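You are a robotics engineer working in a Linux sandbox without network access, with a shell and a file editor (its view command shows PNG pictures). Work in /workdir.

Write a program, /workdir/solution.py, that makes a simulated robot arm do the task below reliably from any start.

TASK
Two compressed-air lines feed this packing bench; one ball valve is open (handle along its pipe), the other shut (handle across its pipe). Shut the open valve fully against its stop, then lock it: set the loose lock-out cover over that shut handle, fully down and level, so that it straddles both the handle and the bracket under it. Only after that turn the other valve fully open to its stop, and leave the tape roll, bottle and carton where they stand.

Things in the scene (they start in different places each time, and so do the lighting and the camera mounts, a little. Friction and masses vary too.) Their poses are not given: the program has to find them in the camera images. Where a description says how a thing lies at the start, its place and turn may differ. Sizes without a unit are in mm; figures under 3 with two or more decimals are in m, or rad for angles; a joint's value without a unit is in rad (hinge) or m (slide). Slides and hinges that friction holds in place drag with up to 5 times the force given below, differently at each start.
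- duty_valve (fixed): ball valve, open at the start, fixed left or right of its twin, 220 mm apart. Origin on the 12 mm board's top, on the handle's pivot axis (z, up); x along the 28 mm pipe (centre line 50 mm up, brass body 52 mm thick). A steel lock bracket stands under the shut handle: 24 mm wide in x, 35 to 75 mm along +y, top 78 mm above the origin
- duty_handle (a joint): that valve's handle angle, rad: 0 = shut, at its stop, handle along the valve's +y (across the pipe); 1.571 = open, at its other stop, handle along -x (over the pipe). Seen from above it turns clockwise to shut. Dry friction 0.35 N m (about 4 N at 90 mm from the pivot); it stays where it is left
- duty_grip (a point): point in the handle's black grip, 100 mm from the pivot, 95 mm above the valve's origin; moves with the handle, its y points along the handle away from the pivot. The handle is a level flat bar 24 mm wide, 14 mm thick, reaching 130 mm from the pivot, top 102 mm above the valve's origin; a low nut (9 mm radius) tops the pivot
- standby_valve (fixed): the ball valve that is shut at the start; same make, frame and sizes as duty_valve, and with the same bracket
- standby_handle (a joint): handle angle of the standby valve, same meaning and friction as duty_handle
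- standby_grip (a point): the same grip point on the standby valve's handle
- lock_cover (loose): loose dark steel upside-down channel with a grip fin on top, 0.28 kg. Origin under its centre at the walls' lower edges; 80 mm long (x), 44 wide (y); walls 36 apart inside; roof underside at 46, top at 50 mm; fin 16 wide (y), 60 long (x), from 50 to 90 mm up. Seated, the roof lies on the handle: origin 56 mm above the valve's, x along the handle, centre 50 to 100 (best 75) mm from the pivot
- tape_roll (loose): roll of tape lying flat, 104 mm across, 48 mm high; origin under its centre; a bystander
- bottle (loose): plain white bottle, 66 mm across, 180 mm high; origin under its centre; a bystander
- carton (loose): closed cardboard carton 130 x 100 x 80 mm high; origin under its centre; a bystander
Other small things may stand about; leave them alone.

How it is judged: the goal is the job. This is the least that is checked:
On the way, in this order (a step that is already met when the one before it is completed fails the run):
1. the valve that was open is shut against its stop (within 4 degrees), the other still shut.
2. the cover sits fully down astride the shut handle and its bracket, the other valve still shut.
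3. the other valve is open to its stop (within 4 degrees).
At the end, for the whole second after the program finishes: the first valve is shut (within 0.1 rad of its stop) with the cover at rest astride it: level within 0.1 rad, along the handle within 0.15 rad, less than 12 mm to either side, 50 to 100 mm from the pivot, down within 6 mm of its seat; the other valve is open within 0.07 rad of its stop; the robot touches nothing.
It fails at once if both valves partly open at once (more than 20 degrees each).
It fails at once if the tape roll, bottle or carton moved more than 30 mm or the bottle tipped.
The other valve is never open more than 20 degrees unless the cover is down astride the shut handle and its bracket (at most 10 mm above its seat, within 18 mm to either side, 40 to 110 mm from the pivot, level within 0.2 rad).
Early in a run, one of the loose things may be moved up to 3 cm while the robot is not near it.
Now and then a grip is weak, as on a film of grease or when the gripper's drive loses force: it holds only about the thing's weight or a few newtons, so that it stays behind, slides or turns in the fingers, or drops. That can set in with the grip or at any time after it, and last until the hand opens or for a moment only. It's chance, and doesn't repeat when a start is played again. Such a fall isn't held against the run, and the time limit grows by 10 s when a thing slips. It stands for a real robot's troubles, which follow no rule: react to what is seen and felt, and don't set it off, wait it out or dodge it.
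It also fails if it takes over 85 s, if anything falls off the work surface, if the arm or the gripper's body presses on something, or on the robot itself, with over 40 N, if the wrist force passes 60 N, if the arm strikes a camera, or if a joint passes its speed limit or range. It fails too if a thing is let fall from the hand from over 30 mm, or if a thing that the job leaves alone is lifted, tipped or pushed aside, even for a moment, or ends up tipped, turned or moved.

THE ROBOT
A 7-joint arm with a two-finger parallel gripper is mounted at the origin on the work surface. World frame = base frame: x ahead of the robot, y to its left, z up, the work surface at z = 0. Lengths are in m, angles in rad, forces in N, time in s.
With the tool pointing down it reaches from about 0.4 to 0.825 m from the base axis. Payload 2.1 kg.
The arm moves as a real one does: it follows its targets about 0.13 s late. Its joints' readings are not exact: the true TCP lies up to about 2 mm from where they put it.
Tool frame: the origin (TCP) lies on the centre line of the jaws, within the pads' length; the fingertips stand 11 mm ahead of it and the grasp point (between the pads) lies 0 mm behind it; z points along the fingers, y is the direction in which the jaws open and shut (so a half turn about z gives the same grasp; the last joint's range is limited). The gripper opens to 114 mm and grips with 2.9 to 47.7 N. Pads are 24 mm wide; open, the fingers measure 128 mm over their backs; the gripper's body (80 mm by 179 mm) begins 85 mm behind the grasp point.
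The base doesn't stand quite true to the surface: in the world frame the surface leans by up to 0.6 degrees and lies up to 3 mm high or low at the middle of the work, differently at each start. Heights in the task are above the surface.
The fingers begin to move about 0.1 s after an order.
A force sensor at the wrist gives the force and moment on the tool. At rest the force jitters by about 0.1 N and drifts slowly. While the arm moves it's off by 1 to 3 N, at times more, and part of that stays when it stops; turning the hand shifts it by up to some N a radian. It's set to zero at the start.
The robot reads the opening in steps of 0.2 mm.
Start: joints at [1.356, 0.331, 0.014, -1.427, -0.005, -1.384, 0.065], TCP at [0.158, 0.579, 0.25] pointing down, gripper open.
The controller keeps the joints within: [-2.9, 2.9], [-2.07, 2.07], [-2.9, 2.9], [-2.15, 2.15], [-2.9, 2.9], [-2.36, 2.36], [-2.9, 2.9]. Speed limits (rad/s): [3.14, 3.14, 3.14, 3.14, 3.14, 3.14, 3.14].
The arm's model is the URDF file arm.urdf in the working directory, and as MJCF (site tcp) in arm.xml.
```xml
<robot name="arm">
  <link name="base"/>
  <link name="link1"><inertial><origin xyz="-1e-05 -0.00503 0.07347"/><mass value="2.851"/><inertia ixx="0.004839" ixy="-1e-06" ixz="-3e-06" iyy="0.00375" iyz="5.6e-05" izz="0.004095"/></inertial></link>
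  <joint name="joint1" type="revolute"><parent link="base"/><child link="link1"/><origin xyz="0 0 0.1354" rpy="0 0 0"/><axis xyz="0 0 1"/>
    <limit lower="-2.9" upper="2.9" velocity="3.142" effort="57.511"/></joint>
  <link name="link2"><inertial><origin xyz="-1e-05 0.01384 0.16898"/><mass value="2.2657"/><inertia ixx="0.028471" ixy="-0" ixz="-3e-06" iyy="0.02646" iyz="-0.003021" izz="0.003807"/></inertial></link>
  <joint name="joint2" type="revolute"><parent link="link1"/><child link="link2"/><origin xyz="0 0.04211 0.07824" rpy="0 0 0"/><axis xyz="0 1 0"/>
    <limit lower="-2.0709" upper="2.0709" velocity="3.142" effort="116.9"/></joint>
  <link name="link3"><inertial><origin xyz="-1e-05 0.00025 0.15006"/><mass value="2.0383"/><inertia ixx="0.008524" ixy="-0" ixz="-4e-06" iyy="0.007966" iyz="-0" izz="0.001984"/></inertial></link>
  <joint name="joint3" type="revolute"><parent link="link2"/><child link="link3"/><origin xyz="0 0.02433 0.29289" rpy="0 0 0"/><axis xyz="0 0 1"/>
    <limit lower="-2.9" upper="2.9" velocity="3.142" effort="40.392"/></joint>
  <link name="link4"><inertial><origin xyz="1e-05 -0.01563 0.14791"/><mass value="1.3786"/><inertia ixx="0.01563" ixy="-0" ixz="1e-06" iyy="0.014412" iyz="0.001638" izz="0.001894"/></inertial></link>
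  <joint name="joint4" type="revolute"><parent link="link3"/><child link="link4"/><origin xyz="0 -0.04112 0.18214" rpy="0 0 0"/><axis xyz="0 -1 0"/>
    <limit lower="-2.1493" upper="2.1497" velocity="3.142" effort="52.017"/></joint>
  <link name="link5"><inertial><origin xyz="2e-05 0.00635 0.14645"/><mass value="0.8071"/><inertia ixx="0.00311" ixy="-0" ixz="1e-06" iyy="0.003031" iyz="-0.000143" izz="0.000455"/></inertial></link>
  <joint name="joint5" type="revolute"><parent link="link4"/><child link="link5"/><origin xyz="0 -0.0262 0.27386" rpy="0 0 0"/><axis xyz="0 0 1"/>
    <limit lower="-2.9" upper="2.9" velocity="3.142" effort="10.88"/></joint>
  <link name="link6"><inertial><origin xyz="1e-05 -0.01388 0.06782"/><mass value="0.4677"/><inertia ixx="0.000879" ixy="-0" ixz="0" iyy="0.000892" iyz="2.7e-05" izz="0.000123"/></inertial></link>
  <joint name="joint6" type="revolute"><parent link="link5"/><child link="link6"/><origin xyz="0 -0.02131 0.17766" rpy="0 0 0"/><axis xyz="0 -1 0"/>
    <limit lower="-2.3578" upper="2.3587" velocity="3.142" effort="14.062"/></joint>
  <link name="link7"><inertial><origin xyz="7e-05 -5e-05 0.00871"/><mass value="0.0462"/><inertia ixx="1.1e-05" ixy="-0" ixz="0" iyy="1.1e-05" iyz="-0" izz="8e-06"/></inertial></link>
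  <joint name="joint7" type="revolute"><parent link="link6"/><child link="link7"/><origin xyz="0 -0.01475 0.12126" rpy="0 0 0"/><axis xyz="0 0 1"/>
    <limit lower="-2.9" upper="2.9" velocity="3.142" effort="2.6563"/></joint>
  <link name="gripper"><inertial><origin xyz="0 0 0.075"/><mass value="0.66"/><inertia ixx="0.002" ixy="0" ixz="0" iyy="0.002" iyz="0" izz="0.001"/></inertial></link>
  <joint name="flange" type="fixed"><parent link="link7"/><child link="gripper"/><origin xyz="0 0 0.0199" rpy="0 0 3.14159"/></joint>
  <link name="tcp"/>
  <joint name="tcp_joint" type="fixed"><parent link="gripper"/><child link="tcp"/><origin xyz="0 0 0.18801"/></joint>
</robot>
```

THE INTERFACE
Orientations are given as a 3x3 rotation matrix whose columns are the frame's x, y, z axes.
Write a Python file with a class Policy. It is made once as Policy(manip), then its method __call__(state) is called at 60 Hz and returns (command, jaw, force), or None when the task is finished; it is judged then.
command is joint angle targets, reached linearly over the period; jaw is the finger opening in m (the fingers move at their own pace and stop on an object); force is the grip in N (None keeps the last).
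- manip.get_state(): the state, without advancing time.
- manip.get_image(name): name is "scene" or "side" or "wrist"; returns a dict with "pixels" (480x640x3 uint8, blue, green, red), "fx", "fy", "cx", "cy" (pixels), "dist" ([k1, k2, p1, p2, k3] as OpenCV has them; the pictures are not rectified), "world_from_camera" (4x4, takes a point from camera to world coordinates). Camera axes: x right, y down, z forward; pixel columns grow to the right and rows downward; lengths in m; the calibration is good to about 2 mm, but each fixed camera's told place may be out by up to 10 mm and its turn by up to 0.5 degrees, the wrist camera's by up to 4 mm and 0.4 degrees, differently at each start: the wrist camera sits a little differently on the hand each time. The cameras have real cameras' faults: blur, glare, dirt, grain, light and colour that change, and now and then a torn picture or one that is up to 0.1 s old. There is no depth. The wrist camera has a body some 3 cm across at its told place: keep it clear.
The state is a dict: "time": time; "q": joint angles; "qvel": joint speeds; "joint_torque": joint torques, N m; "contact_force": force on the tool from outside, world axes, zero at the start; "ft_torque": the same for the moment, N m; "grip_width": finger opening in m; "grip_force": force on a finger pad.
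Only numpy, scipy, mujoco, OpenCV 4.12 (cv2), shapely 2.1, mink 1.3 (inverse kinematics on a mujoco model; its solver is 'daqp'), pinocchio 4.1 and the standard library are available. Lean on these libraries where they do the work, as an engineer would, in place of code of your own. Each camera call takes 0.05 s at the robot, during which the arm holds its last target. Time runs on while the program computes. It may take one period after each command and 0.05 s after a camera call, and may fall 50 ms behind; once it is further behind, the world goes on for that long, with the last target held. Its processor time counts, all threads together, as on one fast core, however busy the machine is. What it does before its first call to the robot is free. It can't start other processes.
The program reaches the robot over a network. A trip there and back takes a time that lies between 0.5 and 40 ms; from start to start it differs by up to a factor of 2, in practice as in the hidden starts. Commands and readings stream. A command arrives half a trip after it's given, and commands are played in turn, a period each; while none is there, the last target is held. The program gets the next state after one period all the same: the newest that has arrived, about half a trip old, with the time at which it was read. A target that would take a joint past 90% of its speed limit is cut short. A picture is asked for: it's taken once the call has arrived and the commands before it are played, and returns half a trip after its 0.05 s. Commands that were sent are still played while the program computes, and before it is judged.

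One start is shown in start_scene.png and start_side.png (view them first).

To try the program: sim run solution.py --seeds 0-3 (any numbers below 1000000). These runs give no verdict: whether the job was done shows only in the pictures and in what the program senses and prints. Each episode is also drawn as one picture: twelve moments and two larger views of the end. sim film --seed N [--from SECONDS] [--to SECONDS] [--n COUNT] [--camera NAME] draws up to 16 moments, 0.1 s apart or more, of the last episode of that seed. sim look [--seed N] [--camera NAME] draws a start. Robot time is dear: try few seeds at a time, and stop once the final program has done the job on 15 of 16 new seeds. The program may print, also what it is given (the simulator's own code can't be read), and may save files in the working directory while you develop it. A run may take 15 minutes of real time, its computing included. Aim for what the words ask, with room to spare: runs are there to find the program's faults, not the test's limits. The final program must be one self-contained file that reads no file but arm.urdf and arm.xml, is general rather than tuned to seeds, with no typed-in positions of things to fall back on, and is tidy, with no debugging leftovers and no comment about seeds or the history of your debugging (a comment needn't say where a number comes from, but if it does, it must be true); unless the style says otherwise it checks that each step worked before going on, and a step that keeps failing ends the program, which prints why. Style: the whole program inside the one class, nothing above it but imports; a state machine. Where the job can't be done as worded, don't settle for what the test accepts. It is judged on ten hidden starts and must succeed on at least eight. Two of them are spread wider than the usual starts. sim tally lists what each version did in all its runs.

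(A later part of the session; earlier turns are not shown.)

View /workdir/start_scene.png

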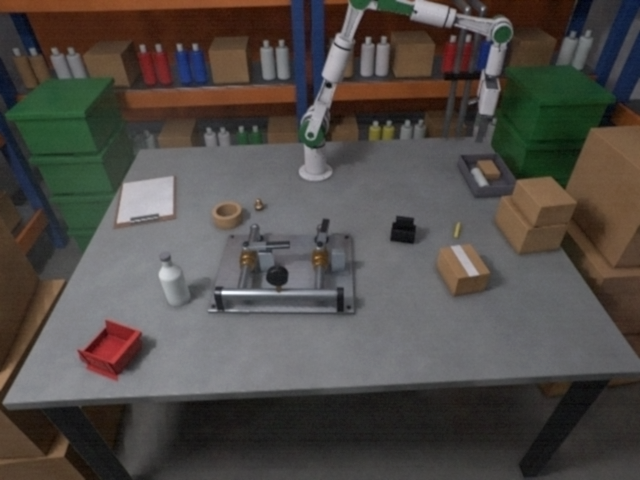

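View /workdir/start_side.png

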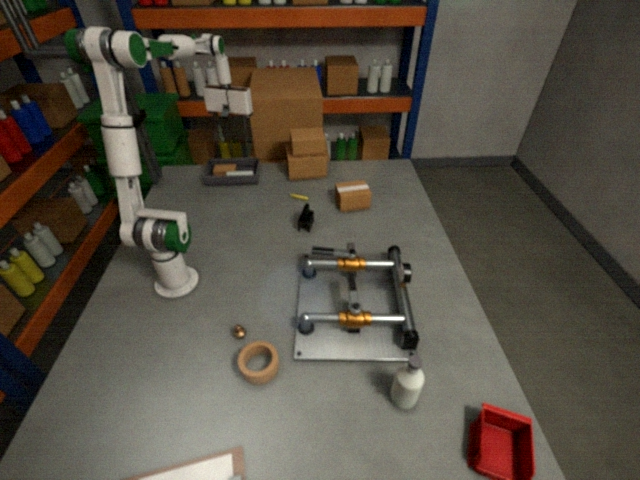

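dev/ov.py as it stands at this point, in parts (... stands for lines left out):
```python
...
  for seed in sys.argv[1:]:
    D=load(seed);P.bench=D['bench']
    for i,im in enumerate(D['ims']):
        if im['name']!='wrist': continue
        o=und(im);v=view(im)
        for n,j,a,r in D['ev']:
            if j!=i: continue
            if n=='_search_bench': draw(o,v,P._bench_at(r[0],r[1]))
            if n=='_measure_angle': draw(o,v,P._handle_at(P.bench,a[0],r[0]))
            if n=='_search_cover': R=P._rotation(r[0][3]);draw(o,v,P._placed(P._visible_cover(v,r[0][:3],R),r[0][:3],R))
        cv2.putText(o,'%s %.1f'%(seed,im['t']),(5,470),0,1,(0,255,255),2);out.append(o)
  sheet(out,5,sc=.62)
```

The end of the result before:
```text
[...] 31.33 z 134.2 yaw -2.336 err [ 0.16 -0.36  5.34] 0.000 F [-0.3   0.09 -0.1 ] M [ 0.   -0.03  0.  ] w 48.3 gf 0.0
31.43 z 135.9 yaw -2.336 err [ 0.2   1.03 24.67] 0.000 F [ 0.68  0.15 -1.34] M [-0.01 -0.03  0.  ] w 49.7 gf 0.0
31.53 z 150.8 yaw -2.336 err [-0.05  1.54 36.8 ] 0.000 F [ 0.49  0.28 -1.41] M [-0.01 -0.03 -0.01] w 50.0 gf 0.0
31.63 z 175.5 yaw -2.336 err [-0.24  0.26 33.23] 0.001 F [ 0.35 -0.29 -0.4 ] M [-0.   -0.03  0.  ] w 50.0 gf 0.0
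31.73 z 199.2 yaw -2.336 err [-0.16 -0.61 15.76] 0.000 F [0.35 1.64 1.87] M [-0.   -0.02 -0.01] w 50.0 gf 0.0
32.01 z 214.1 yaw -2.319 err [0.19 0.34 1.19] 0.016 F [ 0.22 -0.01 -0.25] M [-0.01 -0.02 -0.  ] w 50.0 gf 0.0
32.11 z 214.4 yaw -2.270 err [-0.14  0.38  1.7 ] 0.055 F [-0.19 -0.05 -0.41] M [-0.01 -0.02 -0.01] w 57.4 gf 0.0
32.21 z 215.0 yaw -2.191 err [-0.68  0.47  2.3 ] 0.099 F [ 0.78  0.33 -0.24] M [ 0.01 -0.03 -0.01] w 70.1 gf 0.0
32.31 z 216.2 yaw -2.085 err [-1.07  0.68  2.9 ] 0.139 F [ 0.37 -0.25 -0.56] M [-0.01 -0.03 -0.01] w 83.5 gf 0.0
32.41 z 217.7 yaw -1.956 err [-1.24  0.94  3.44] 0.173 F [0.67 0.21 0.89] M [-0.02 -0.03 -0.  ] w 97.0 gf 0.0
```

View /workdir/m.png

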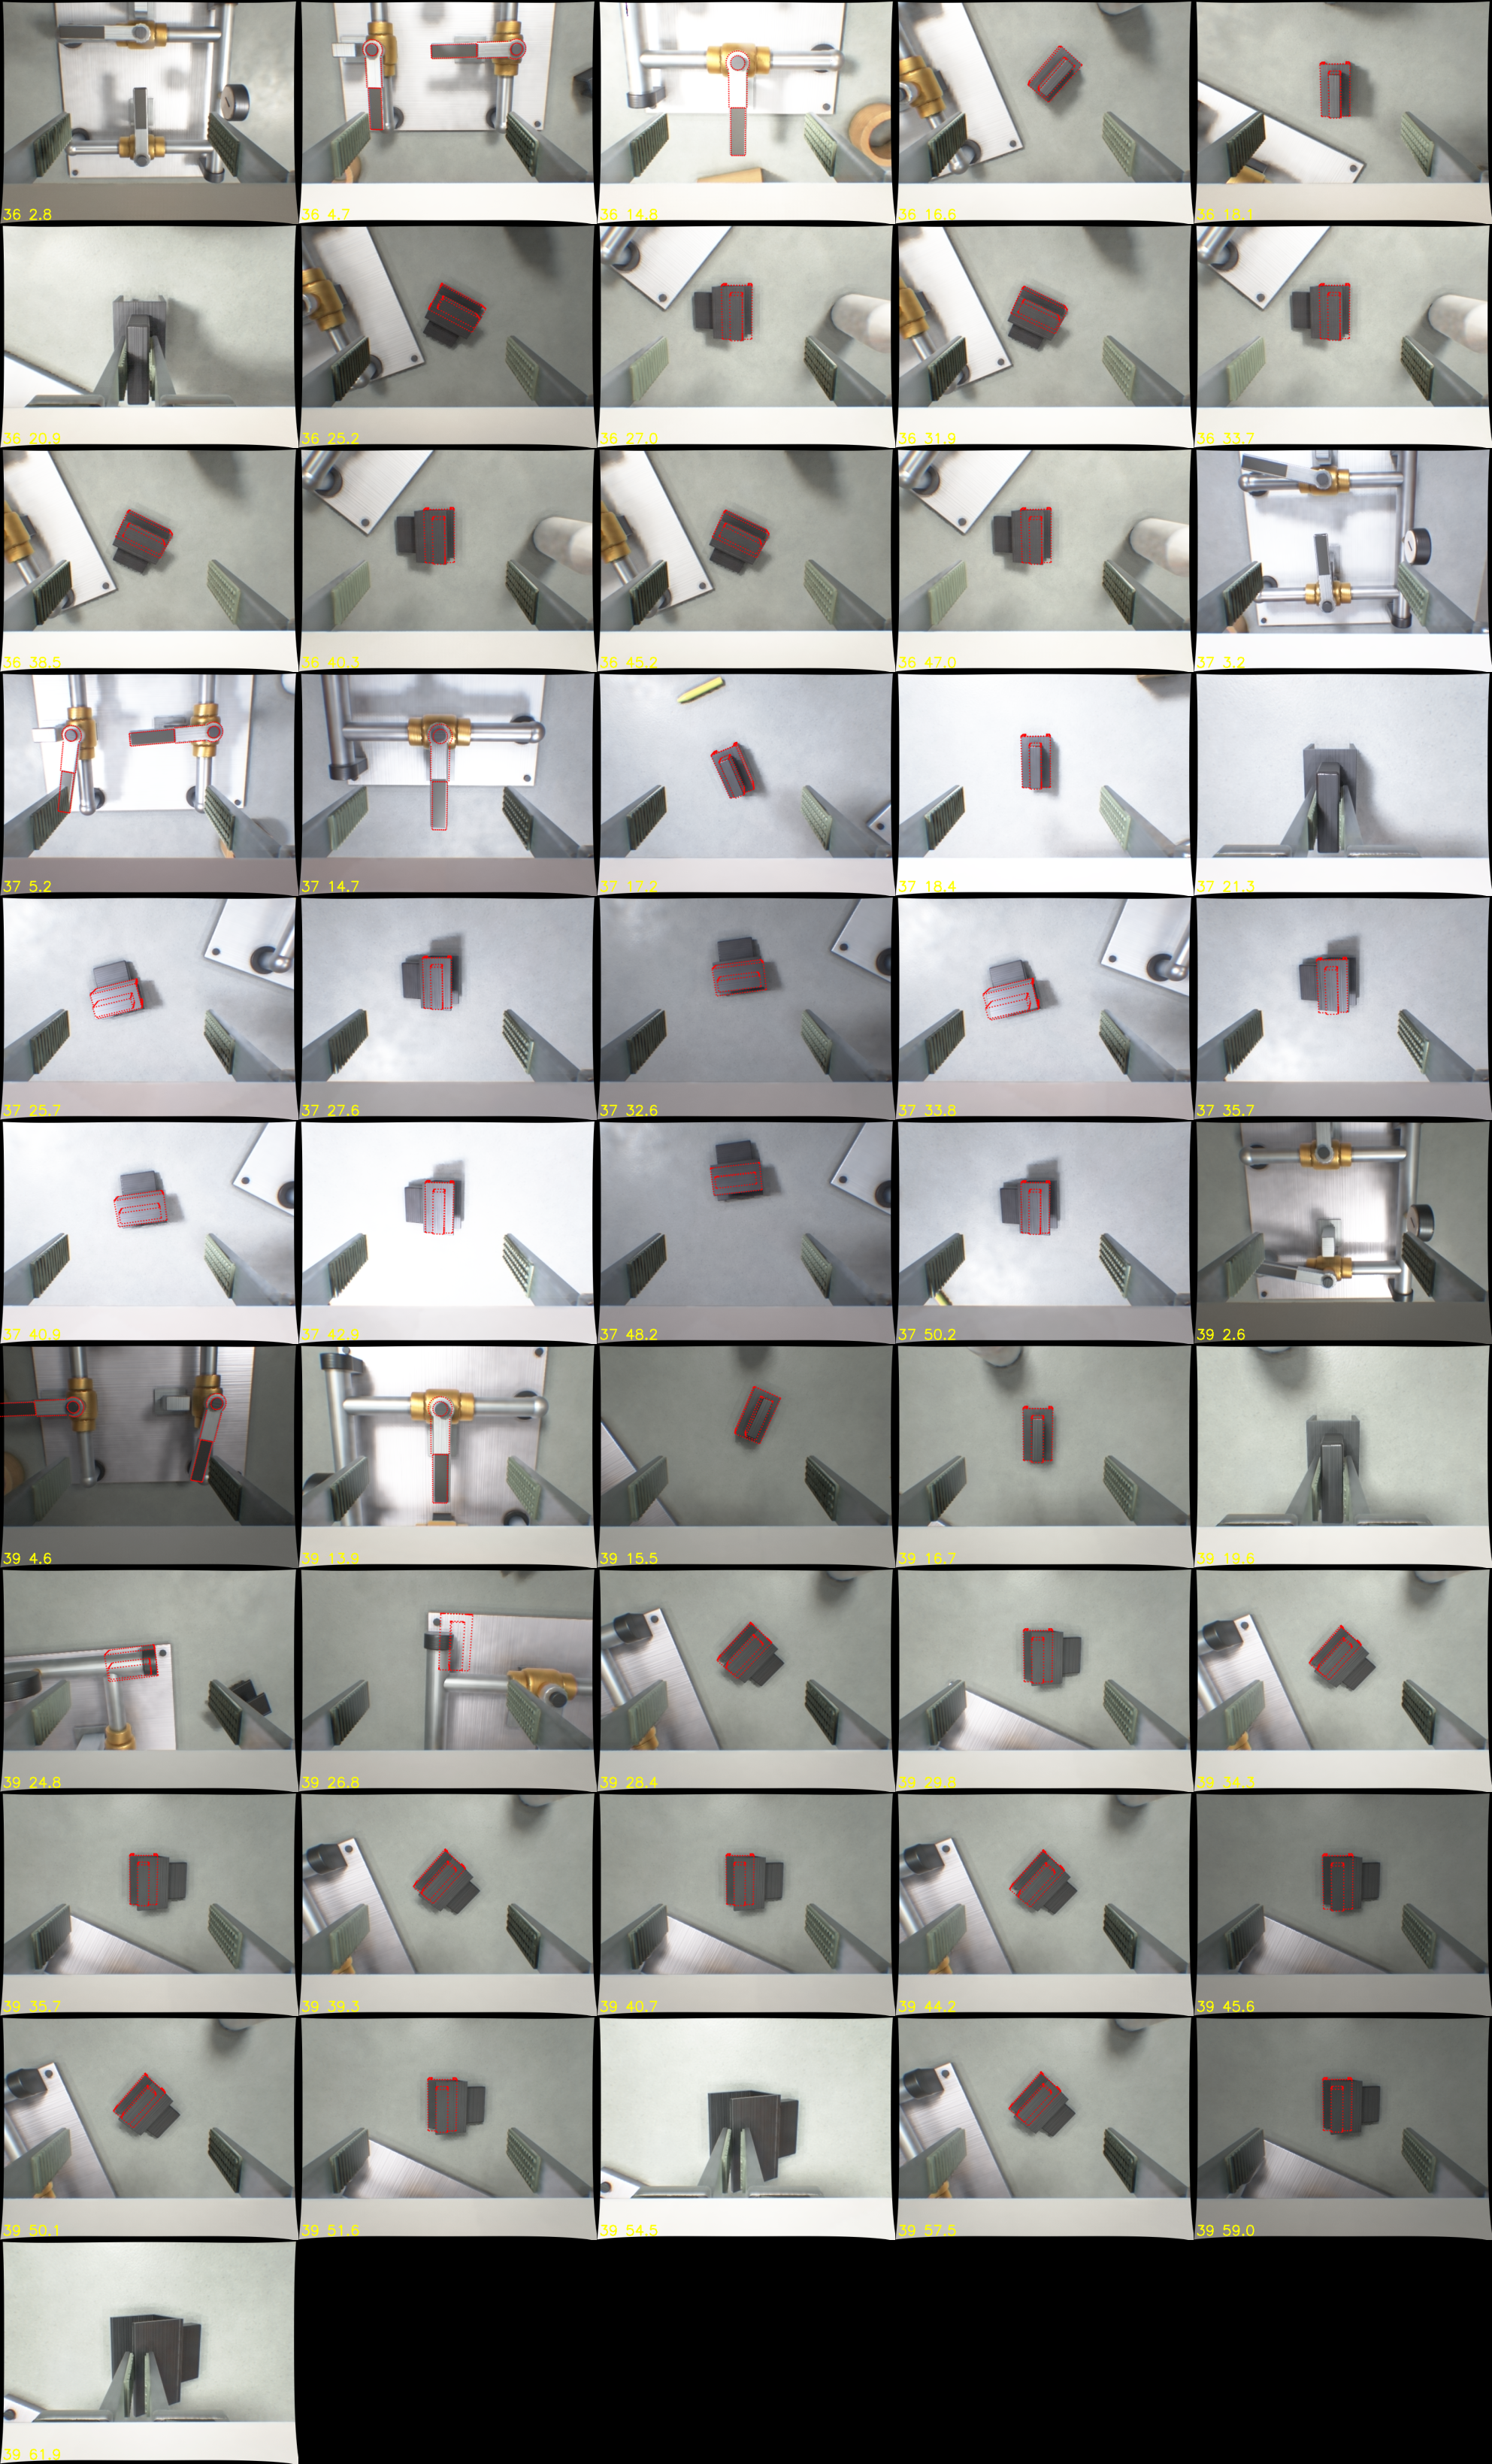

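```bash
cd /workdir; cat > dev/ed.py <<'E'
class Ed:
    def __init__(e,f='solution.py'): e.f=f;e.s=open(f).read()
    def between(e,a,b,new):
        i=e.s.index(a);j=e.s.index(b,i);e.s=e.s[:i]+new+e.s[j:]
    def rep(e,a,b):
        assert e.s.count(a)==1,(a,e.s.count(a));e.s=e.s.replace(a,b)
    def save(e): open(e.f,'w').write(e.s)
E
python3 - <<'E'
import sys;sys.path.insert(0,'dev')
from ed import Ed
e=Ed()
e.between("    def _find_cover(","    def _seat_cover(",'''    def _find_cover(self):
        """Try the likely places in turn; a second, closer look must confirm the first."""
        for spot in self.cover_guesses[:3]:
            heading = np.arctan2(spot[1], spot[0])
            view = yield from self._look(spot, heading, 0.24)
            fits = {roll: self._search_cover(view, [*spot, 0.0], 0.07,
                                             np.arange(0, 2 * np.pi if roll else np.pi, 0.09), roll)
                    for roll in self.COVER_ROLLS}
            roll = max(fits, key=lambda r: fits[r][1])
            cover, score = fits[roll]
            if score < self.MIN_COVER_SCORE - 0.05:
                continue
            yaw = self._nearest_half_turn(cover[3] + (np.pi / 2 if roll else 0.0), heading)
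            view = yield from self._look(cover, yaw, self.TRAVEL_Z)
            closer, score = self._search_cover(view, cover[:3], 0.02, cover[3] + self.SMALL_TURNS, roll)
            if score >= self.MIN_COVER_SCORE and np.linalg.norm(closer[:2] - cover[:2]) < 0.008:
                self.cover, self.cover_roll = closer, roll
                return "right_cover" if roll else "pick_cover"
        self.cover_guesses = self._guess_covers(self._fixed_pictures(), near=self.drop_spot)
        return self._retry("find_cover", "the cover was not found upright or on its side")

    def _right_cover(self):
        """Stand a toppled cover up: pinched lightly by the fin's ends, it swings under the hand."""
        place, rotation = self._cover_frame(self.cover, self.cover_roll)
        pinch = place + rotation @ [0, 0, self.FIN_PINCH_Z]
        finward = -self._rotation(self.cover[3])[:, 1]
        yaw = self._nearest_half_turn(self.cover[3] + np.pi / 2, self.pose[3])
        tilt = -0.4 * np.sign(finward @ self._rotation(yaw)[:, 0])
        ground = self.cover[2]
        self.jaw = 0.085
        yield from self._move([*pinch[:2], self.TRAVEL_Z, yaw])
        if not (yield from self._lower(ground + 0.03, 0.1, 8.0)):
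            yield from self._lower(pinch[2] - 0.002, 0.02, 4.0)
            yield from self._move(self.pose + [0, 0, 0.002, 0])
            if (yield from self._grip(self.FIN_LENGTH, self.PINCH_FORCE)):
                stand = pinch - 0.04 * finward
                yield from self._move([*stand[:2], ground + 0.105, yaw], speed=0.08)
                self._wrist_view()
                yield from self._move(self.pose, tilt=tilt)
                self._wrist_view()
                yield from self._lower(ground + 0.07, 0.03, 3.5)
                self._wrist_view()
        self.cover_guesses = [self.pose[:2].copy()]
        yield from self._release(self.WIDE)
        return self._retry("find_cover", "the cover lay on its side")

    def _pick_cover(self):
        """Grip the fin and lift; a cover that slips or is held weakly is set back down."""
        self.cover_guesses = [self.cover[:2]]
        grasp = np.r_[self.cover[:3] + [0, 0, self.FIN_GRIP_Z],
                      self._nearest_half_turn(self.cover[3], self.pose[3])]
        self.jaw = self.AJAR
        yield from self._move(grasp + [0, 0, 0.05, 0])
        if (yield from self._lower(grasp[2], 0.06, 8.0)):
            yield from self._rise()
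            return self._retry("find_cover", "the fingers met something above the fin")
        if (yield from self._grip(self.FIN_WIDTH, self.COVER_FORCE)):
            yield from self._move(grasp + [0, 0, 0.018, 0], speed=0.08)
            yield from self._wait(0.3)
            offset, pitch = self._cover_in_hand()
            if np.linalg.norm(offset) < 0.01 and abs(pitch) < 0.15:
                for _ in self._move([*grasp[:2], self.CARRY_Z, grasp[3]], speed=0.25):
                    yield
                    if self.reading["grip_force"] < 0.75 * self.force:
                        break
                else:
                    return "carry_cover"
            self.pose[2] = self._hand_pose()[2]
            yield from self._lower(grasp[2], 0.06, 6.0, until=self._hand_empty)
            if self._hand_empty():
                return "cover_lost"
        yield from self._release()
        return self._retry("find_cover", "the cover did not come up with the hand")

    def _carry_cover(self):
        """Take the cover over the shut handle, above the bystanders; stop if it leaves the hand."""
        seat = self._seat(np.clip(self.pose[3], -1.4, 1.4))
        for height in (self.CARRY_Z, self.TRAVEL_Z):
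            for _ in self._move([*seat[:2], height, seat[3]], speed=0.25):
                yield
                if self._hand_empty():
                    return "cover_lost"
        return "seat_cover"

''')
e.between("    def _cover_lost(","    def _open_standby(",'''    def _cover_lost(self):
        """Look for a dropped cover: on its seat, under the hand, or wherever the cameras suggest."""
        spot = self.drop_spot = self._hand_pose()[:2]
        yield from self._release()
        self.cover_guesses = [spot] + self._guess_covers(self._fixed_pictures(), near=spot)
        over_seat = np.linalg.norm(spot - self._seat(0.0)[:2]) < 0.03
        return self._retry("check_lock" if over_seat else "find_cover", "the cover left the hand")

    def _check_lock(self):
        """The cover must be seen on its seat, and more clearly than the handle it hides."""
        seat = self._seat(self.pose[3])
        for back in (0.0, 0.03):
            view = yield from self._look(seat, seat[3], self.TRAVEL_Z + 0.03, back)
            cover, score = self._search_cover(view, seat[:3], 0.04, seat[3] + self.SMALL_TURNS, 0.0)
            _, bare_score = self._measure_angle(view, self.duty)
            along, aside, up = self._rotation(seat[3]).T @ (cover[:3] - seat[:3])
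            if score >= max(self.MIN_COVER_SCORE, bare_score) and abs(aside) < 0.009 and abs(up) < 0.015:
                if abs(along) < 0.02:
                    return "open_standby"
                self.cover = cover
                return self._retry("pick_cover", "the cover sits too far along the handle")
        self.drop_spot = seat[:2]
        self.cover_guesses = self._guess_covers(self._fixed_pictures(), near=self.drop_spot)
        return self._retry("find_cover", "the cover is not on its seat")

''')
e.rep('''"seat_cover": self._seat_cover,''','''"right_cover": self._right_cover, "seat_cover": self._seat_cover,''')
e.rep("        self.tries = {}","        self.cover_roll = 0.0\n        self.drop_spot = None\n        self.tries = {}")
e.rep("    FIN_WIDTH = 0.016\n","    COVER_ROLLS = (0.0, np.pi / 2, np.pi / 2 + np.arctan2(14, 40))  # upright, on a wall, on the fin\n    FIN_WIDTH, FIN_LENGTH = 0.016, 0.060\n    FIN_PINCH_Z = 0.088\n")
e.rep("HANDLE_FORCE, COVER_FORCE = 30.0, 40.0","HANDLE_FORCE, COVER_FORCE, PINCH_FORCE = 25.0, 40.0, 3.5")
e.rep("MIN_COVER_SCORE = 0.33","MIN_COVER_SCORE = 0.40")
e.rep("MIN_HANDLE_SCORE = 0.25","MIN_HANDLE_SCORE = 0.30")
e.rep('''    def _lower(self, height, speed, load):''','''    def _lower(self, height, speed, load, until=lambda: False):''')
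e.rep("while self.pose[2] > height:","while self.pose[2] > height and not until():")
e.rep('''    def _release(self):
        self.jaw = self.AJAR''','''    def _release(self, opening=AJAR):
        self.jaw = opening''')
e.between("    def _search_cover(","    def _held_edges(",'''    def _cover_frame(self, pose, roll):
        """Origin and axes of a cover that rests with the given roll, its middle over a pose."""
        rolled = mink.SO3.from_x_radians(roll).as_matrix()
        corners = self.cover_edges[0] @ rolled.T
        foot = [0, (corners[:, 1].min() + corners[:, 1].max()) / 2, corners[:, 2].min()]
        heading = self._rotation(pose[3])
        return pose[:3] - heading @ foot, heading @ rolled

    def _search_cover(self, view, near, reach, yaws, roll):
        """Pose and score of the cover within reach of a place."""
        shifts, found, fits = self._shifts(reach, 0.002), [], []
        for yaw in yaws:
            frame = self._cover_frame(np.r_[near, yaw], roll)
            edges = self._placed(self._visible_cover(view, *frame)[:, ::2], *frame)
            scores = self._match(view, edges, shifts, "soft")
            found.append((scores.max(), np.r_[near + shifts[scores.argmax()], yaw]))
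        for _, start in sorted(found, key=lambda item: -item[0])[:4]:
            edges = self._visible_cover(view, *self._cover_frame(start, roll))
            fits.append(self._refine(
                lambda p: self._match(view, self._placed(edges, *self._cover_frame(p, roll)))[0],
                start, [0.001, 0.001, 0.003, 0.02]))
        return max(fits, key=lambda fit: fit[1])

''')
e.between("    def _swing(","    def _unload(",'''    def _swing(self, valve, stop, tare):
        """Follow the handle's arc and creep on until the torque rises; false if the grip fails.

        The hand turns only as far as it has really gone round, and yields to twist, so that the
        handle is pushed rather than wrung by the last joint, which would snap if the grip gave.
        """
        start = self.angles[valve]
        sense = 1.0 if stop == self.OPEN else -1.0
        sweep = max(sense * (stop - start) - 0.03, 0.0)
        steps = int((0.6 + sweep / 0.55) / self.DT)
        path = start + sense * np.r_[sweep * self._ease(np.linspace(0, 1, steps)),
                                     sweep + np.arange(0, 0.25, 0.09 * self.DT)]
        radius, height = self.GRIP_RADIUS, self.GRIP_Z
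        twist = start - self._bearing(valve)
        drag = []
        for i, angle in enumerate(path):
            self.pose = self._on_handle(valve, angle, radius, height)
            self.pose[3] += self._bearing(valve) - path[max(i - self.LAG_STEPS, 0)] + twist
            yield
            wrench = self._wrench() - tare
            inward, across, up = self._rotation(self.pose[3]).T @ wrench[:3]
            if not self._holding(self.HANDLE_WIDTH) or np.linalg.norm(wrench[:3]) > self.MAX_LOAD:
                return False
            radius -= self._give(inward)
            height += self._give(up) / 2
            twist += 0.1 * self.DT * wrench[5]
            torque = sense * (across * radius - wrench[5])
            if i < steps or sense * (stop - self._bearing(valve)) > 0.04:
                drag.append(torque)
            elif torque > (np.median(drag[-90:]) if sweep > 0.2 else self.MAX_DRAG) + 0.8:
                break
        return True

    def _bearing(self, valve):
        """The handle angle at which the TCP stands."""
        x, y, _ = self._rotation(self.bench[3]).T @ (self._hand_pose()[:3] - self._pivot(self.bench, valve))
        return np.arctan2(-x, y)

''')
e.rep("    MAX_TRIES","    LAG_STEPS = 9                           # periods by which the arm trails its targets\n    MAX_TRIES") if 0 else None
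e.s=e.s.replace("    MAX_TRIES = 4","    LAG_STEPS = 9                           # periods by which the arm trails its targets\n    MAX_TRIES = 4")
e.save()
o=Ed('dev/ov.py')
o.rep("R=P._rotation(r[0][3]);draw(o,v,P._placed(P._visible_cover(v,r[0][:3],R),r[0][:3],R))","\n                if r[1]==max(q[3][1] for q in D['ev'] if q[1]==i and q[0]==n): F=P._cover_frame(r[0],a[-1]);draw(o,v,P._placed(P._visible_cover(v,*F),*F))")
o.rep("        if im['name']!='wrist': continue","        if im['name']!='wrist' or im['t']<float(__import__('os').environ.get('T0',0)) or im['t']>float(__import__('os').environ.get('T1',99)): continue")
o.save()
E
cat > dev/f.sh <<'E'
cd /workdir; echo "=== $1"; echo "$1" > dev/mode.txt; sh dev/run.sh $2 dev/fault.py >/dev/null; grep -vE "_shift|printed|offset|_search_bench" dev/out.txt | cut -c1-130
E
sed -i 's/"^seed.\*(ran|fail|end)/"^seed [0-9]+:/' dev/sum.sh
sh dev/f.sh "weak 1" 31; sh dev/f.sh "drop 0.8" 36-37; python3 dev/tr.py 36 7.5 13.5 9; T0=23 T1=42 python3 dev/ov.py 36 37
```

View /workdir/m.png

```text
=== weak 1
seed 31: ran (49.52 s, 1.58 s of it while the program computed)
  peaks (forces smoothed over 0.04 s; joint_speed as a share of its limit): {'wrist_N': 19.39, 'joint_speed': 0.49}
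    8.2 _grip True [ 0.551   0.0133  0.1039 -0.2212] w 0.0240 [-0.1 -0.6  0.2] 
    9.3 _swing False [ 0.5572  0.0314  0.1036 -0.4149] w 0.0292 [-3.  -5.6  4.2] [ 0.6492  0.0904  0.1018 -1.581 ]
    11.5 _measure_angle 1.1476 0.65 
    11.5 s: the open valve is not at its shut stop; going to shut_duty
    13.9 _grip True [ 0.5584  0.0341  0.1039 -0.4337] w 0.0239 [ 1.9  1.4 -0.8] 
    18.8 _swing True [ 0.649   0.0908  0.1044 -1.57  ] w 0.0242 [-18.2  -2.6   6.5] [ 0.6492  0.0904  0.1018 -1.581 ]
    21.0 _measure_angle 0.0048 0.6691 
    23.5 _search_cover [ 0.4461  0.3851 -0.0007  3.0804] 0.4856 
    23.5 _search_cover [ 0.5222  0.3431 -0.0025  5.2899] 0.1943 
    23.5 _search_cover [0.4475 0.4057 0.0009 3.0796] 0.2781 
    25.6 _search_cover [0.4466 0.3857 0.0008 3.0841] 0.5556 
    27.7 _grip True [ 0.4467  0.3859  0.07   -0.0557] w 0.0158 [-0.  -0.  -0.3] 
    28.5 _cover_in_hand [0. 0. 0.] 0.0 (array([-0.0006,  0.0008, -0.0015, -0.014 ]), 0.66, array([-0.0008,  0.0009, -0.0017, -0.01
    32.1 _cover_in_hand [0. 0. 0.] 0.0 (array([-0.0006,  0.0008, -0.0014, -0.0153]), 0.8, array([-0.0006,  0.0008, -0.0015, -0.013
    35.0 _lower True [ 0.649   0.0651  0.1388 -1.58  ] w 0.0158 [-0.5 -0.5  2.6] 
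    35.2 _cover_in_hand [0. 0. 0.] 0.0 (array([-0.0006,  0.0008, -0.0014, -0.0029]), 0.74, array([-0.0005,  0.0008, -0.0013, -0.00
    37.0 _search_cover [ 0.6489  0.0653  0.0689 -1.5842] 0.6283 
    37.0 _measure_angle 0.0079 0.4346 
    39.8 _grip True [ 0.644  -0.1296  0.104  -1.5389] w 0.0239 [ 1.  -0.5 -0.4] 
    45.9 _swing True [ 0.5476 -0.2276  0.1024  0.0051] w 0.0240 [-0.6 15.9  5.4] [ 0.546  -0.2286  0.1018 -0.0102]
    48.2 _measure_angle 1.5866 0.5965 
    Done: first valve shut and locked, second valve open.
seed 31 drawn, picture: /workdir/pics/film_56_31.png
1 run
=== drop 0.8
seed 36: stopped at 85.00 s: out of time (85.0 s, 13.62 s of it while the program computed)
  peaks (forces smoothed over 0.04 s; joint_speed as a share of its limit): {'wrist_N': 20.13, 'joint_speed': 0.66}
    7.7 _grip True [ 0.5194  0.1743  0.1017 -0.0374] w 0.0239 [-1.   2.5  0.2] 
    13.6 _swing True [ 0.6218  0.2691  0.1003 -1.591 ] w 0.0240 [-19.   -3.7   5.7] [ 0.6211  0.2687  0.0997 -1.5926]
    15.9 _measure_angle 0.006 0.6246 
    17.8 _search_cover [ 0.5483 -0.251  -0.0018  2.0501] 0.6222 
    17.8 _search_cover [ 0.5283 -0.2613  0.007   5.1914] 0.4136 
    17.8 _search_cover [ 0.54   -0.2555 -0.0039  5.1995] 0.3639 
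    19.9 _search_cover [ 0.5478 -0.2505 -0.0014  2.0552] 0.6094 
    22.0 _grip True [ 0.5485 -0.2504  0.0677 -1.0781] w 0.0159 [-0.3  0.3  0.9] 
    22.8 _cover_in_hand [0. 0. 0.] 0.0 (array([-0.0013, -0.0008, -0.0014, -0.0075]), 0.67, array([-0.0022, -0.0006, -0.0029, -0.04
    25.7 s: the cover left the hand; going to find_cover
    27.7 _search_cover [0.5952 0.0488 0.0261 1.501 ] 0.2985 
    27.7 _search_cover [0.572  0.0544 0.0085 4.6998] 0.2982 
    27.7 _search_cover [ 0.5764  0.0152 -0.0068  1.5427] 0.3335 
    29.6 _search_cover [0.7549 0.1259 0.0104 1.559 ] 0.2947 
    29.6 _search_cover [ 0.7369  0.0469 -0.0064  4.6881] 0.3616 
    29.6 _search_cover [ 0.7198  0.1403 -0.0075  6.2508] 0.367 
    32.3 _search_cover [ 0.7251  0.1175 -0.0066  6.2749] 0.2935 
    34.4 _search_cover [ 0.7497 -0.0864  0.0062  1.5856] 0.3159 
    34.4 _search_cover [ 0.7415 -0.1079 -0.019   3.1322] 0.4164 
    34.4 _search_cover [ 0.735  -0.086   0.0008  4.6976] 0.3919 
    37.0 _search_cover [ 0.7354 -0.1087 -0.0121  3.132 ] 0.4452 
    39.0 _lower True [ 0.7357 -0.0661  0.0842 -1.581 ] w 0.0851 [-0.3  1.   8.8] 
    40.1 s: the cover lay on its side; going to find_cover
    41.9 _search_cover [ 0.7477 -0.0105  0.0114  1.4771] 0.326 
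    41.9 _search_cover [ 0.7238 -0.0052 -0.0143  4.6898] 0.3088 
    41.9 _search_cover [ 0.7408 -0.1111  0.0001  3.1278] 0.3807 
    44.6 _search_cover [ 0.7431 -0.1075 -0.0096  3.1139] 0.2897 
    44.6 s: the cover was not found upright or on its side; going to find_cover
    46.9 _search_cover [ 0.7674  0.0468 -0.0139  1.55  ] 0.4136 
    46.9 _search_cover [ 0.7369  0.0474 -0.0058  4.69  ] 0.365 
    46.9 _search_cover [ 0.7196  0.1404 -0.0074 -0.0345] 0.3775 
    49.8 _search_cover [ 0.7671  0.0339 -0.0163  1.5696] 0.3146 
    51.8 _search_cover [ 0.7498 -0.0864  0.0068  1.5923] 0.3022 
    51.8 _search_cover [ 0.7422 -0.1082 -0.0176  3.1206] 0.3899 
    51.8 _search_cover [ 0.7346 -0.0857 -0.001   4.6895] 0.3794 
    54.5 _search_cover [ 0.7378 -0.1084 -0.0245  3.1194] 0.3888 
    56.3 _search_cover [ 0.5379 -0.045  -0.026   0.0458] 0.2385 
    56.3 _search_cover [ 0.6023 -0.1079 -0.0041  4.6821] 0.2638 
    56.3 _search_cover [ 0.6656 -0.1039 -0.0076  6.2784] 0.2954 
    56.3 s: the cover was not found upright or on its side; going to find_cover
    58.5 _search_cover [ 0.7675  0.0462 -0.0146  1.5487] 0.4004 
    58.5 _search_cover [ 0.7369  0.0471 -0.007   4.6862] 0.3712 
    58.5 _search_cover [ 0.7198  0.1397 -0.005  -0.0328] 0.3705 
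    61.1 _search_cover [ 0.767   0.0338 -0.0189  1.5466] 0.3185 
    63.2 _search_cover [ 0.7499 -0.0864  0.006   1.58  ] 0.3006 
    63.2 _search_cover [ 0.725  -0.0858  0.001   4.6858] 0.3801 
    63.2 _search_cover [ 0.7348 -0.0859 -0.0001  4.6914] 0.3807 
    64.9 _search_cover [ 0.7198 -0.0864 -0.0033  4.695 ] 0.3001 
    66.1 _search_cover [0.6069 0.0378 0.0038 1.5658] 0.308 
    66.1 _search_cover [0.6704 0.012  0.0008 4.7454] 0.2208 
    66.1 _search_cover [0.6205 0.0385 0.0017 1.5968] 0.3836 
    67.8 _search_cover [0.6216 0.0475 0.0038 1.5812] 0.3648 
    67.8 s: the cover was not found upright or on its side; going to find_cover
    68.9 _search_cover [ 0.7676  0.0473 -0.0151  1.5516] 0.4222 
    68.9 _search_cover [0.7325 0.1274 0.0081 4.7153] 0.3455 
    68.9 _search_cover [ 0.7199  0.1397 -0.0044 -0.0317] 0.3785 
    71.7 _search_cover [ 0.7676  0.0331 -0.0152  1.5307] 0.3006 
    73.8 _search_cover [ 0.7491 -0.0865  0.0029  1.5826] 0.3165 
    73.8 _search_cover [ 0.7262 -0.0862  0.0054  4.7012] 0.4083 
    73.8 _search_cover [ 0.7347 -0.0856 -0.0007  4.6878] 0.3716 
    75.4 _search_cover [ 0.7242 -0.0875  0.0037  4.7153] 0.3565 
    76.8 _search_cover [ 0.473  -0.0997 -0.0055  1.5456] 0.3192 
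    76.8 _search_cover [ 0.4958 -0.1118  0.0026  1.5481] 0.3079 
    76.8 _search_cover [ 0.4897 -0.0944  0.0038  1.6113] 0.3887 
    78.5 _search_cover [ 0.4893 -0.1008  0.0004  1.5501] 0.515 
    80.5 _lower True [ 0.5321 -0.1019  0.0845 -0.0222] w 0.0851 [-0.3  0.3 11.6] 
    81.6 s: the cover lay on its side; going to find_cover
    82.3 _search_cover [ 0.4805 -0.1045  0.0024  1.5458] 0.2809 
    82.3 _search_cover [ 0.5025 -0.1047  0.0096  1.5475] 0.2608 
    82.3 _search_cover [ 0.4943 -0.1046  0.0055  1.5457] 0.457 
    84.0 _search_cover [ 0.4935 -0.1018  0.0133  1.55  ] 0.5532 
seed 37: ran (91.47 s, 6.3 s of it while the program computed)
  peaks (forces smoothed over 0.04 s; joint_speed as a share of its limit): {'wrist_N': 19.48, 'joint_speed': 0.51}
    8.2 _grip True [ 0.5173  0.0053  0.1041 -0.1312] w 0.0243 [0.2 4.5 1.6] 
    13.6 _swing True [ 0.6103  0.0885  0.1026 -1.5015] w 0.0242 [-17.   -2.2   6.4] [ 0.6093  0.0884  0.1021 -1.5059]
    15.9 _measure_angle -0.005 0.5881 
    18.4 _search_cover [ 0.3511  0.3417 -0.0087  1.1449] 0.5914 
    18.4 _search_cover [ 0.3304  0.3512 -0.0006  4.2894] 0.3923 
    18.4 _search_cover [0.3454 0.3458 0.0043 4.2894] 0.3393 
    20.1 _search_cover [ 0.3507  0.3411 -0.0093  1.1481] 0.6526 
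    22.3 _grip True [0.3509 0.3412 0.0598 1.1479] w 0.0158 [0.5 0.  0.1] 
    23.0 _cover_in_hand [0. 0. 0.] 0.0 (array([0.0006, 0.002 , 0.0003, 0.0151]), 0.68, array([ 0.0002,  0.002 , -0.0004, -0.0313])
    26.0 s: the cover left the hand; going to find_cover
    27.8 _search_cover [0.5596 0.0686 0.0034 0.0712] 0.3142 
    27.8 _search_cover [ 0.5644  0.2155 -0.0061  4.7191] 0.4243 
    27.8 _search_cover [ 0.5953  0.2037 -0.0033  1.5783] 0.4115 
    29.6 _search_cover [ 0.564   0.216  -0.0088  4.7064] 0.4083 
    34.0 _grip False [ 0.5203  0.2161  0.0128 -0.0058] w 0.0005 [ 0.4  0.2 -0. ] 
    35.2 s: the cover lay on its side; going to find_cover
    36.1 _search_cover [ 0.5827  0.2156 -0.0078  1.5718] 0.4514 
    36.1 _search_cover [ 0.5651  0.2154 -0.0072  4.7209] 0.4584 
    36.1 _search_cover [ 0.5863  0.2154 -0.0054  1.5757] 0.3667 
    37.9 _search_cover [ 0.5637  0.2159 -0.0105  4.7139] 0.3836 
    37.9 s: the cover was not found upright or on its side; going to find_cover
    39.0 _search_cover [ 0.5812  0.2152 -0.0043  1.5741] 0.4041 
    39.0 _search_cover [ 0.603   0.2146 -0.0035  1.548 ] 0.5683 
    39.0 _search_cover [ 0.5953  0.2149 -0.0056  1.5749] 0.693 
    40.8 _search_cover [ 0.5954  0.2152 -0.0071  1.5711] 0.6941 
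    44.4 _lower True [0.6383 0.2153 0.0074 0.0004] w 0.0851 [0.2 1.9 6.2] 
    45.1 _grip True [0.6375 0.214  0.0073 0.0053] w 0.0601 [ 0.5 -0.7 -0.6] 
    50.8 s: the cover lay on its side; going to find_cover
    51.7 _search_cover [ 0.5809  0.2164 -0.0002  1.6151] 0.382 
    51.7 _search_cover [ 0.601   0.217  -0.0037  1.6   ] 0.5586 
    51.7 _search_cover [ 0.5939  0.2171 -0.0084  1.6168] 0.6975 
    53.5 _search_cover [ 0.594   0.2173 -0.0095  1.615 ] 0.7142 
    57.0 _lower True [0.6368 0.2191 0.0073 0.0443] w 0.0851 [0.1 1.5 5.6] 
    57.7 _grip True [0.6364 0.2166 0.0072 0.0472] w 0.0601 [ 0.8 -0.6  0. ] 
    60.7 _lower True [0.5981 0.2183 0.0893 0.0535] w 0.0600 [0.4 0.3 0.7] 
    62.6 s: the cover lay on its side; going to find_cover
    63.5 _search_cover [ 0.6016  0.217  -0.0104  1.6793] 0.5706 
    63.5 _search_cover [ 0.5842  0.2149 -0.0062  4.8167] 0.4306 
    63.5 _search_cover [ 0.6185  0.2184 -0.0154  1.6667] 0.4146 
    66.2 _search_cover [ 0.6015  0.2152 -0.0103  1.6754] 0.5844 
    68.3 _grip True [0.6027 0.2155 0.0589 1.6752] w 0.0158 [ 0.5 -0.3  0.8] 
    69.1 _cover_in_hand [0. 0. 0.] 0.0 (array([0.0002, 0.0021, 0.0001, 0.0096]), 0.73, array([-0.0006,  0.0022, -0.0013, -0.0397])
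    71.9 _cover_in_hand [0. 0. 0.] 0.0 (array([-0.0008,  0.002 , -0.0069, -0.0052]), 0.8, array([-0.0012,  0.002 , -0.0074,  0.043
    75.0 _lower True [0.6113 0.0634 0.1354 1.6363] w 0.0158 [-1.1  0.1  2.8] 
    75.1 _cover_in_hand [0. 0. 0.] 0.0 (array([ 0.0003,  0.002 , -0.0058, -0.0091]), 0.78, array([-0.0004,  0.0021, -0.007 , -0.05
    77.0 _search_cover [0.6098 0.063  0.0597 1.6308] 0.5863 
    77.0 _measure_angle -0.0126 0.3948 
    81.8 _grip True [ 0.6183 -0.1319  0.1041 -1.438 ] w 0.0240 [1.1 0.3 0.5] 
    87.8 _swing True [ 0.5299 -0.2375  0.105   0.0772] w 0.0242 [-3.5 14.5  5.2] [ 0.5303 -0.2374  0.1021  0.0649]
    90.1 _measure_angle 1.568 0.5673 
    Done: first valve shut and locked, second valve open.
seed 36 drawn, picture: /workdir/pics/film_58_36.png
seed 37 drawn, picture: /workdir/pics/film_58_37.png
2 run
7.51 z 101.8 yaw -0.045 err [-0.06 -0.14 -0.1 ] -0.000 F [-0.16  0.24  0.07] M [-0.01  0.    0.  ] w 27.7 gf 0.0
7.66 z 101.7 yaw -0.045 err [-0.3  -1.2  -0.04] -0.007 F [-1.12  2.47  0.22] M [ 0.39  0.19 -0.  ] w 23.9 gf 25.0
7.81 z 101.7 yaw -0.052 err [-0.29 -0.44 -0.03] -0.015 F [-1.09  2.5   0.25] M [0.36 0.17 0.03] w 23.9 gf 25.0
7.96 z 101.7 yaw -0.063 err [-0.29  1.82 -0.  ] -0.022 F [-1.03  1.42  1.78] M [0.34 0.13 0.52] w 23.9 gf 25.0
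8.11 z 101.6 yaw -0.066 err [-0.27  5.53  0.16] -0.018 F [-1.06 -0.35  3.93] M [0.22 0.03 0.8 ] w 24.0 gf 25.2
8.26 z 101.6 yaw -0.076 err [-0.02  9.79  0.28] -0.015 F [-0.62 -1.23  3.38] M [-0.01 -0.15  0.82] w 24.0 gf 25.3
8.41 z 101.6 yaw -0.105 err [ 0.35 13.46  0.44] -0.018 F [-2.44 -3.93  4.45] M [-0.14  0.35  0.76] w 24.0 gf 25.2
8.56 z 101.5 yaw -0.158 err [ 0.61 16.17  0.7 ] -0.029 F [-3.13 -7.13  5.77] M [-1.04  0.39  0.28] w 24.0 gf 25.0
8.71 z 101.4 yaw -0.222 err [ 0.78 19.07  1.08] -0.038 F [-4.52 -8.78  6.5 ] M [-1.38  0.58  0.17] w 24.0 gf 25.0
8.86 z 101.4 yaw -0.299 err [ 0.83 21.44  1.46] -0.047 F [-5.28 -9.86  6.51] M [-1.71  0.75  0.01] w 23.9 gf 25.0
9.01 z 101.3 yaw -0.394 err [ 0.61 22.7   1.84] -0.053 F [ -5.67 -10.77   7.05] M [-1.82  0.85 -0.04] w 23.9 gf 25.0
9.16 z 101.3 yaw -0.496 err [ 0.22 23.56  2.23] -0.060 F [ -7.13 -11.89   7.42] M [-2.01  0.9  -0.12] w 23.9 gf 25.0
9.31 z 101.2 yaw -0.605 err [-0.18 23.9   2.64] -0.065 F [ -6.08 -13.39   7.01] M [-2.13  0.86 -0.18] w 23.9 gf 25.0
9.46 z 101.1 yaw -0.720 err [-0.67 23.54  3.02] -0.068 F [ -5.01 -13.67   7.97] M [-2.24  0.54 -0.23] w 23.9 gf 25.0
9.61 z 101.1 yaw -0.836 err [-0.98 22.69  3.32] -0.069 F [ -2.87 -12.53   5.28] M [-2.2   0.28 -0.22] w 23.9 gf 25.0
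9.76 z 101.0 yaw -0.946 err [-1.12 21.61  3.61] -0.066 F [ -2.47 -11.8    4.44] M [-2.1   0.18 -0.18] w 23.9 gf 25.0
9.91 z 101.0 yaw -1.050 err [-1.21 20.39  3.83] -0.062 F [ -1.5  -13.61   3.37] M [-2.03 -0.03 -0.16] w 23.9 gf 25.1
10.06 z 100.9 yaw -1.144 err [-1.25 19.14  4.01] -0.056 F [  0.22 -11.09   3.5 ] M [-1.94 -0.24 -0.14] w 23.9 gf 25.1
10.21 z 100.8 yaw -1.226 err [-1.24 17.91  4.15] -0.047 F [  1.32 -11.72   2.8 ] M [-1.86 -0.41 -0.1 ] w 23.9 gf 25.1
10.36 z 100.8 yaw -1.295 err [-1.23 16.67  4.28] -0.036 F [  1.52 -11.49   3.03] M [-1.81 -0.56 -0.08] w 23.9 gf 25.1
10.51 z 100.7 yaw -1.350 err [-1.14 15.42  4.39] -0.024 F [  2.32 -11.45   2.63] M [-1.79 -0.67 -0.07] w 23.9 gf 25.1
10.66 z 100.7 yaw -1.390 err [-1.01 14.16  4.49] -0.011 F [  2.74 -10.63   2.53] M [-1.77 -0.75 -0.07] w 23.9 gf 25.1
10.81 z 100.6 yaw -1.415 err [-0.84 12.89  4.58] 0.002 F [  2.75 -11.15   2.67] M [-1.77 -0.81 -0.07] w 23.9 gf 25.1
10.96 z 100.6 yaw -1.424 err [-0.66 11.58  4.65] 0.016 F [  3.32 -11.68   2.45] M [-1.78 -0.83 -0.08] w 23.9 gf 25.1
11.11 z 100.6 yaw -1.434 err [-0.49 11.52  4.7 ] 0.017 F [  2.93 -11.6    2.62] M [-1.77 -0.79 -0.08] w 23.9 gf 25.1
11.26 z 100.6 yaw -1.450 err [-0.36 11.73  4.74] 0.012 F [  3.4  -11.05   2.43] M [-1.71 -0.8  -0.05] w 23.9 gf 25.1
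11.41 z 100.6 yaw -1.465 err [-0.22 11.68  4.74] 0.012 F [  2.84 -11.19   2.02] M [-1.69 -0.79 -0.03] w 23.9 gf 25.1
11.56 z 100.6 yaw -1.478 err [-0.04 11.66  4.76] 0.011 F [  2.77 -10.66   1.73] M [-1.67 -0.78 -0.02] w 23.9 gf 25.1
11.71 z 100.6 yaw -1.491 err [ 0.14 11.7   4.77] 0.011 F [  3.07 -10.06   1.81] M [-1.65 -0.81 -0.01] w 23.9 gf 25.1
11.86 z 100.6 yaw -1.504 err [ 0.3  11.8   4.79] 0.012 F [  2.85 -10.57   2.13] M [-1.64 -0.83 -0.  ] w 23.9 gf 25.1
12.01 z 100.6 yaw -1.516 err [ 0.5  11.95  4.81] 0.012 F [  3.18 -10.73   1.73] M [-1.64 -0.85 -0.  ] w 23.9 gf 25.1
12.16 z 100.6 yaw -1.527 err [ 0.72 12.12  4.82] 0.011 F [  3.4  -10.86   1.77] M [-1.64 -0.88 -0.01] w 23.9 gf 25.1
12.31 z 100.6 yaw -1.539 err [ 0.95 12.31  4.83] 0.011 F [  3.88 -11.32   1.66] M [-1.64 -0.9  -0.02] w 23.9 gf 25.1
12.46 z 100.5 yaw -1.550 err [ 1.27 12.54  4.86] 0.011 F [  3.63 -10.95   1.96] M [-1.66 -0.93 -0.01] w 23.9 gf 25.1
12.61 z 100.5 yaw -1.562 err [ 1.52 12.71  4.88] 0.010 F [  3.89 -11.41   1.82] M [-1.68 -0.88 -0.04] w 24.0 gf 25.1
12.76 z 100.5 yaw -1.574 err [ 1.78 12.87  4.9 ] 0.010 F [  3.4  -11.13   1.98] M [-1.68 -0.88 -0.05] w 24.0 gf 25.1
12.91 z 100.5 yaw -1.583 err [ 2.06 13.35  4.94] 0.010 F [  3.22 -11.88   2.61] M [-1.8  -0.87  0.03] w 24.0 gf 25.1
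13.06 z 100.5 yaw -1.582 err [ 2.47 14.63  5.05] 0.010 F [  3.28 -13.38   3.39] M [-2.13 -0.9   0.04] w 24.0 gf 25.2
13.21 z 100.4 yaw -1.582 err [ 2.95 15.9   5.21] 0.011 F [  3.68 -14.92   3.96] M [-2.44 -0.92  0.07] w 24.0 gf 25.2
13.36 z 100.4 yaw -1.581 err [ 3.46 17.16  5.4 ] 0.011 F [  3.75 -16.22   4.09] M [-2.76 -0.92  0.05] w 24.0 gf 25.2
mv: cannot stat 'data/r_1b7ed5327ad9.pkl': No such file or directory
```

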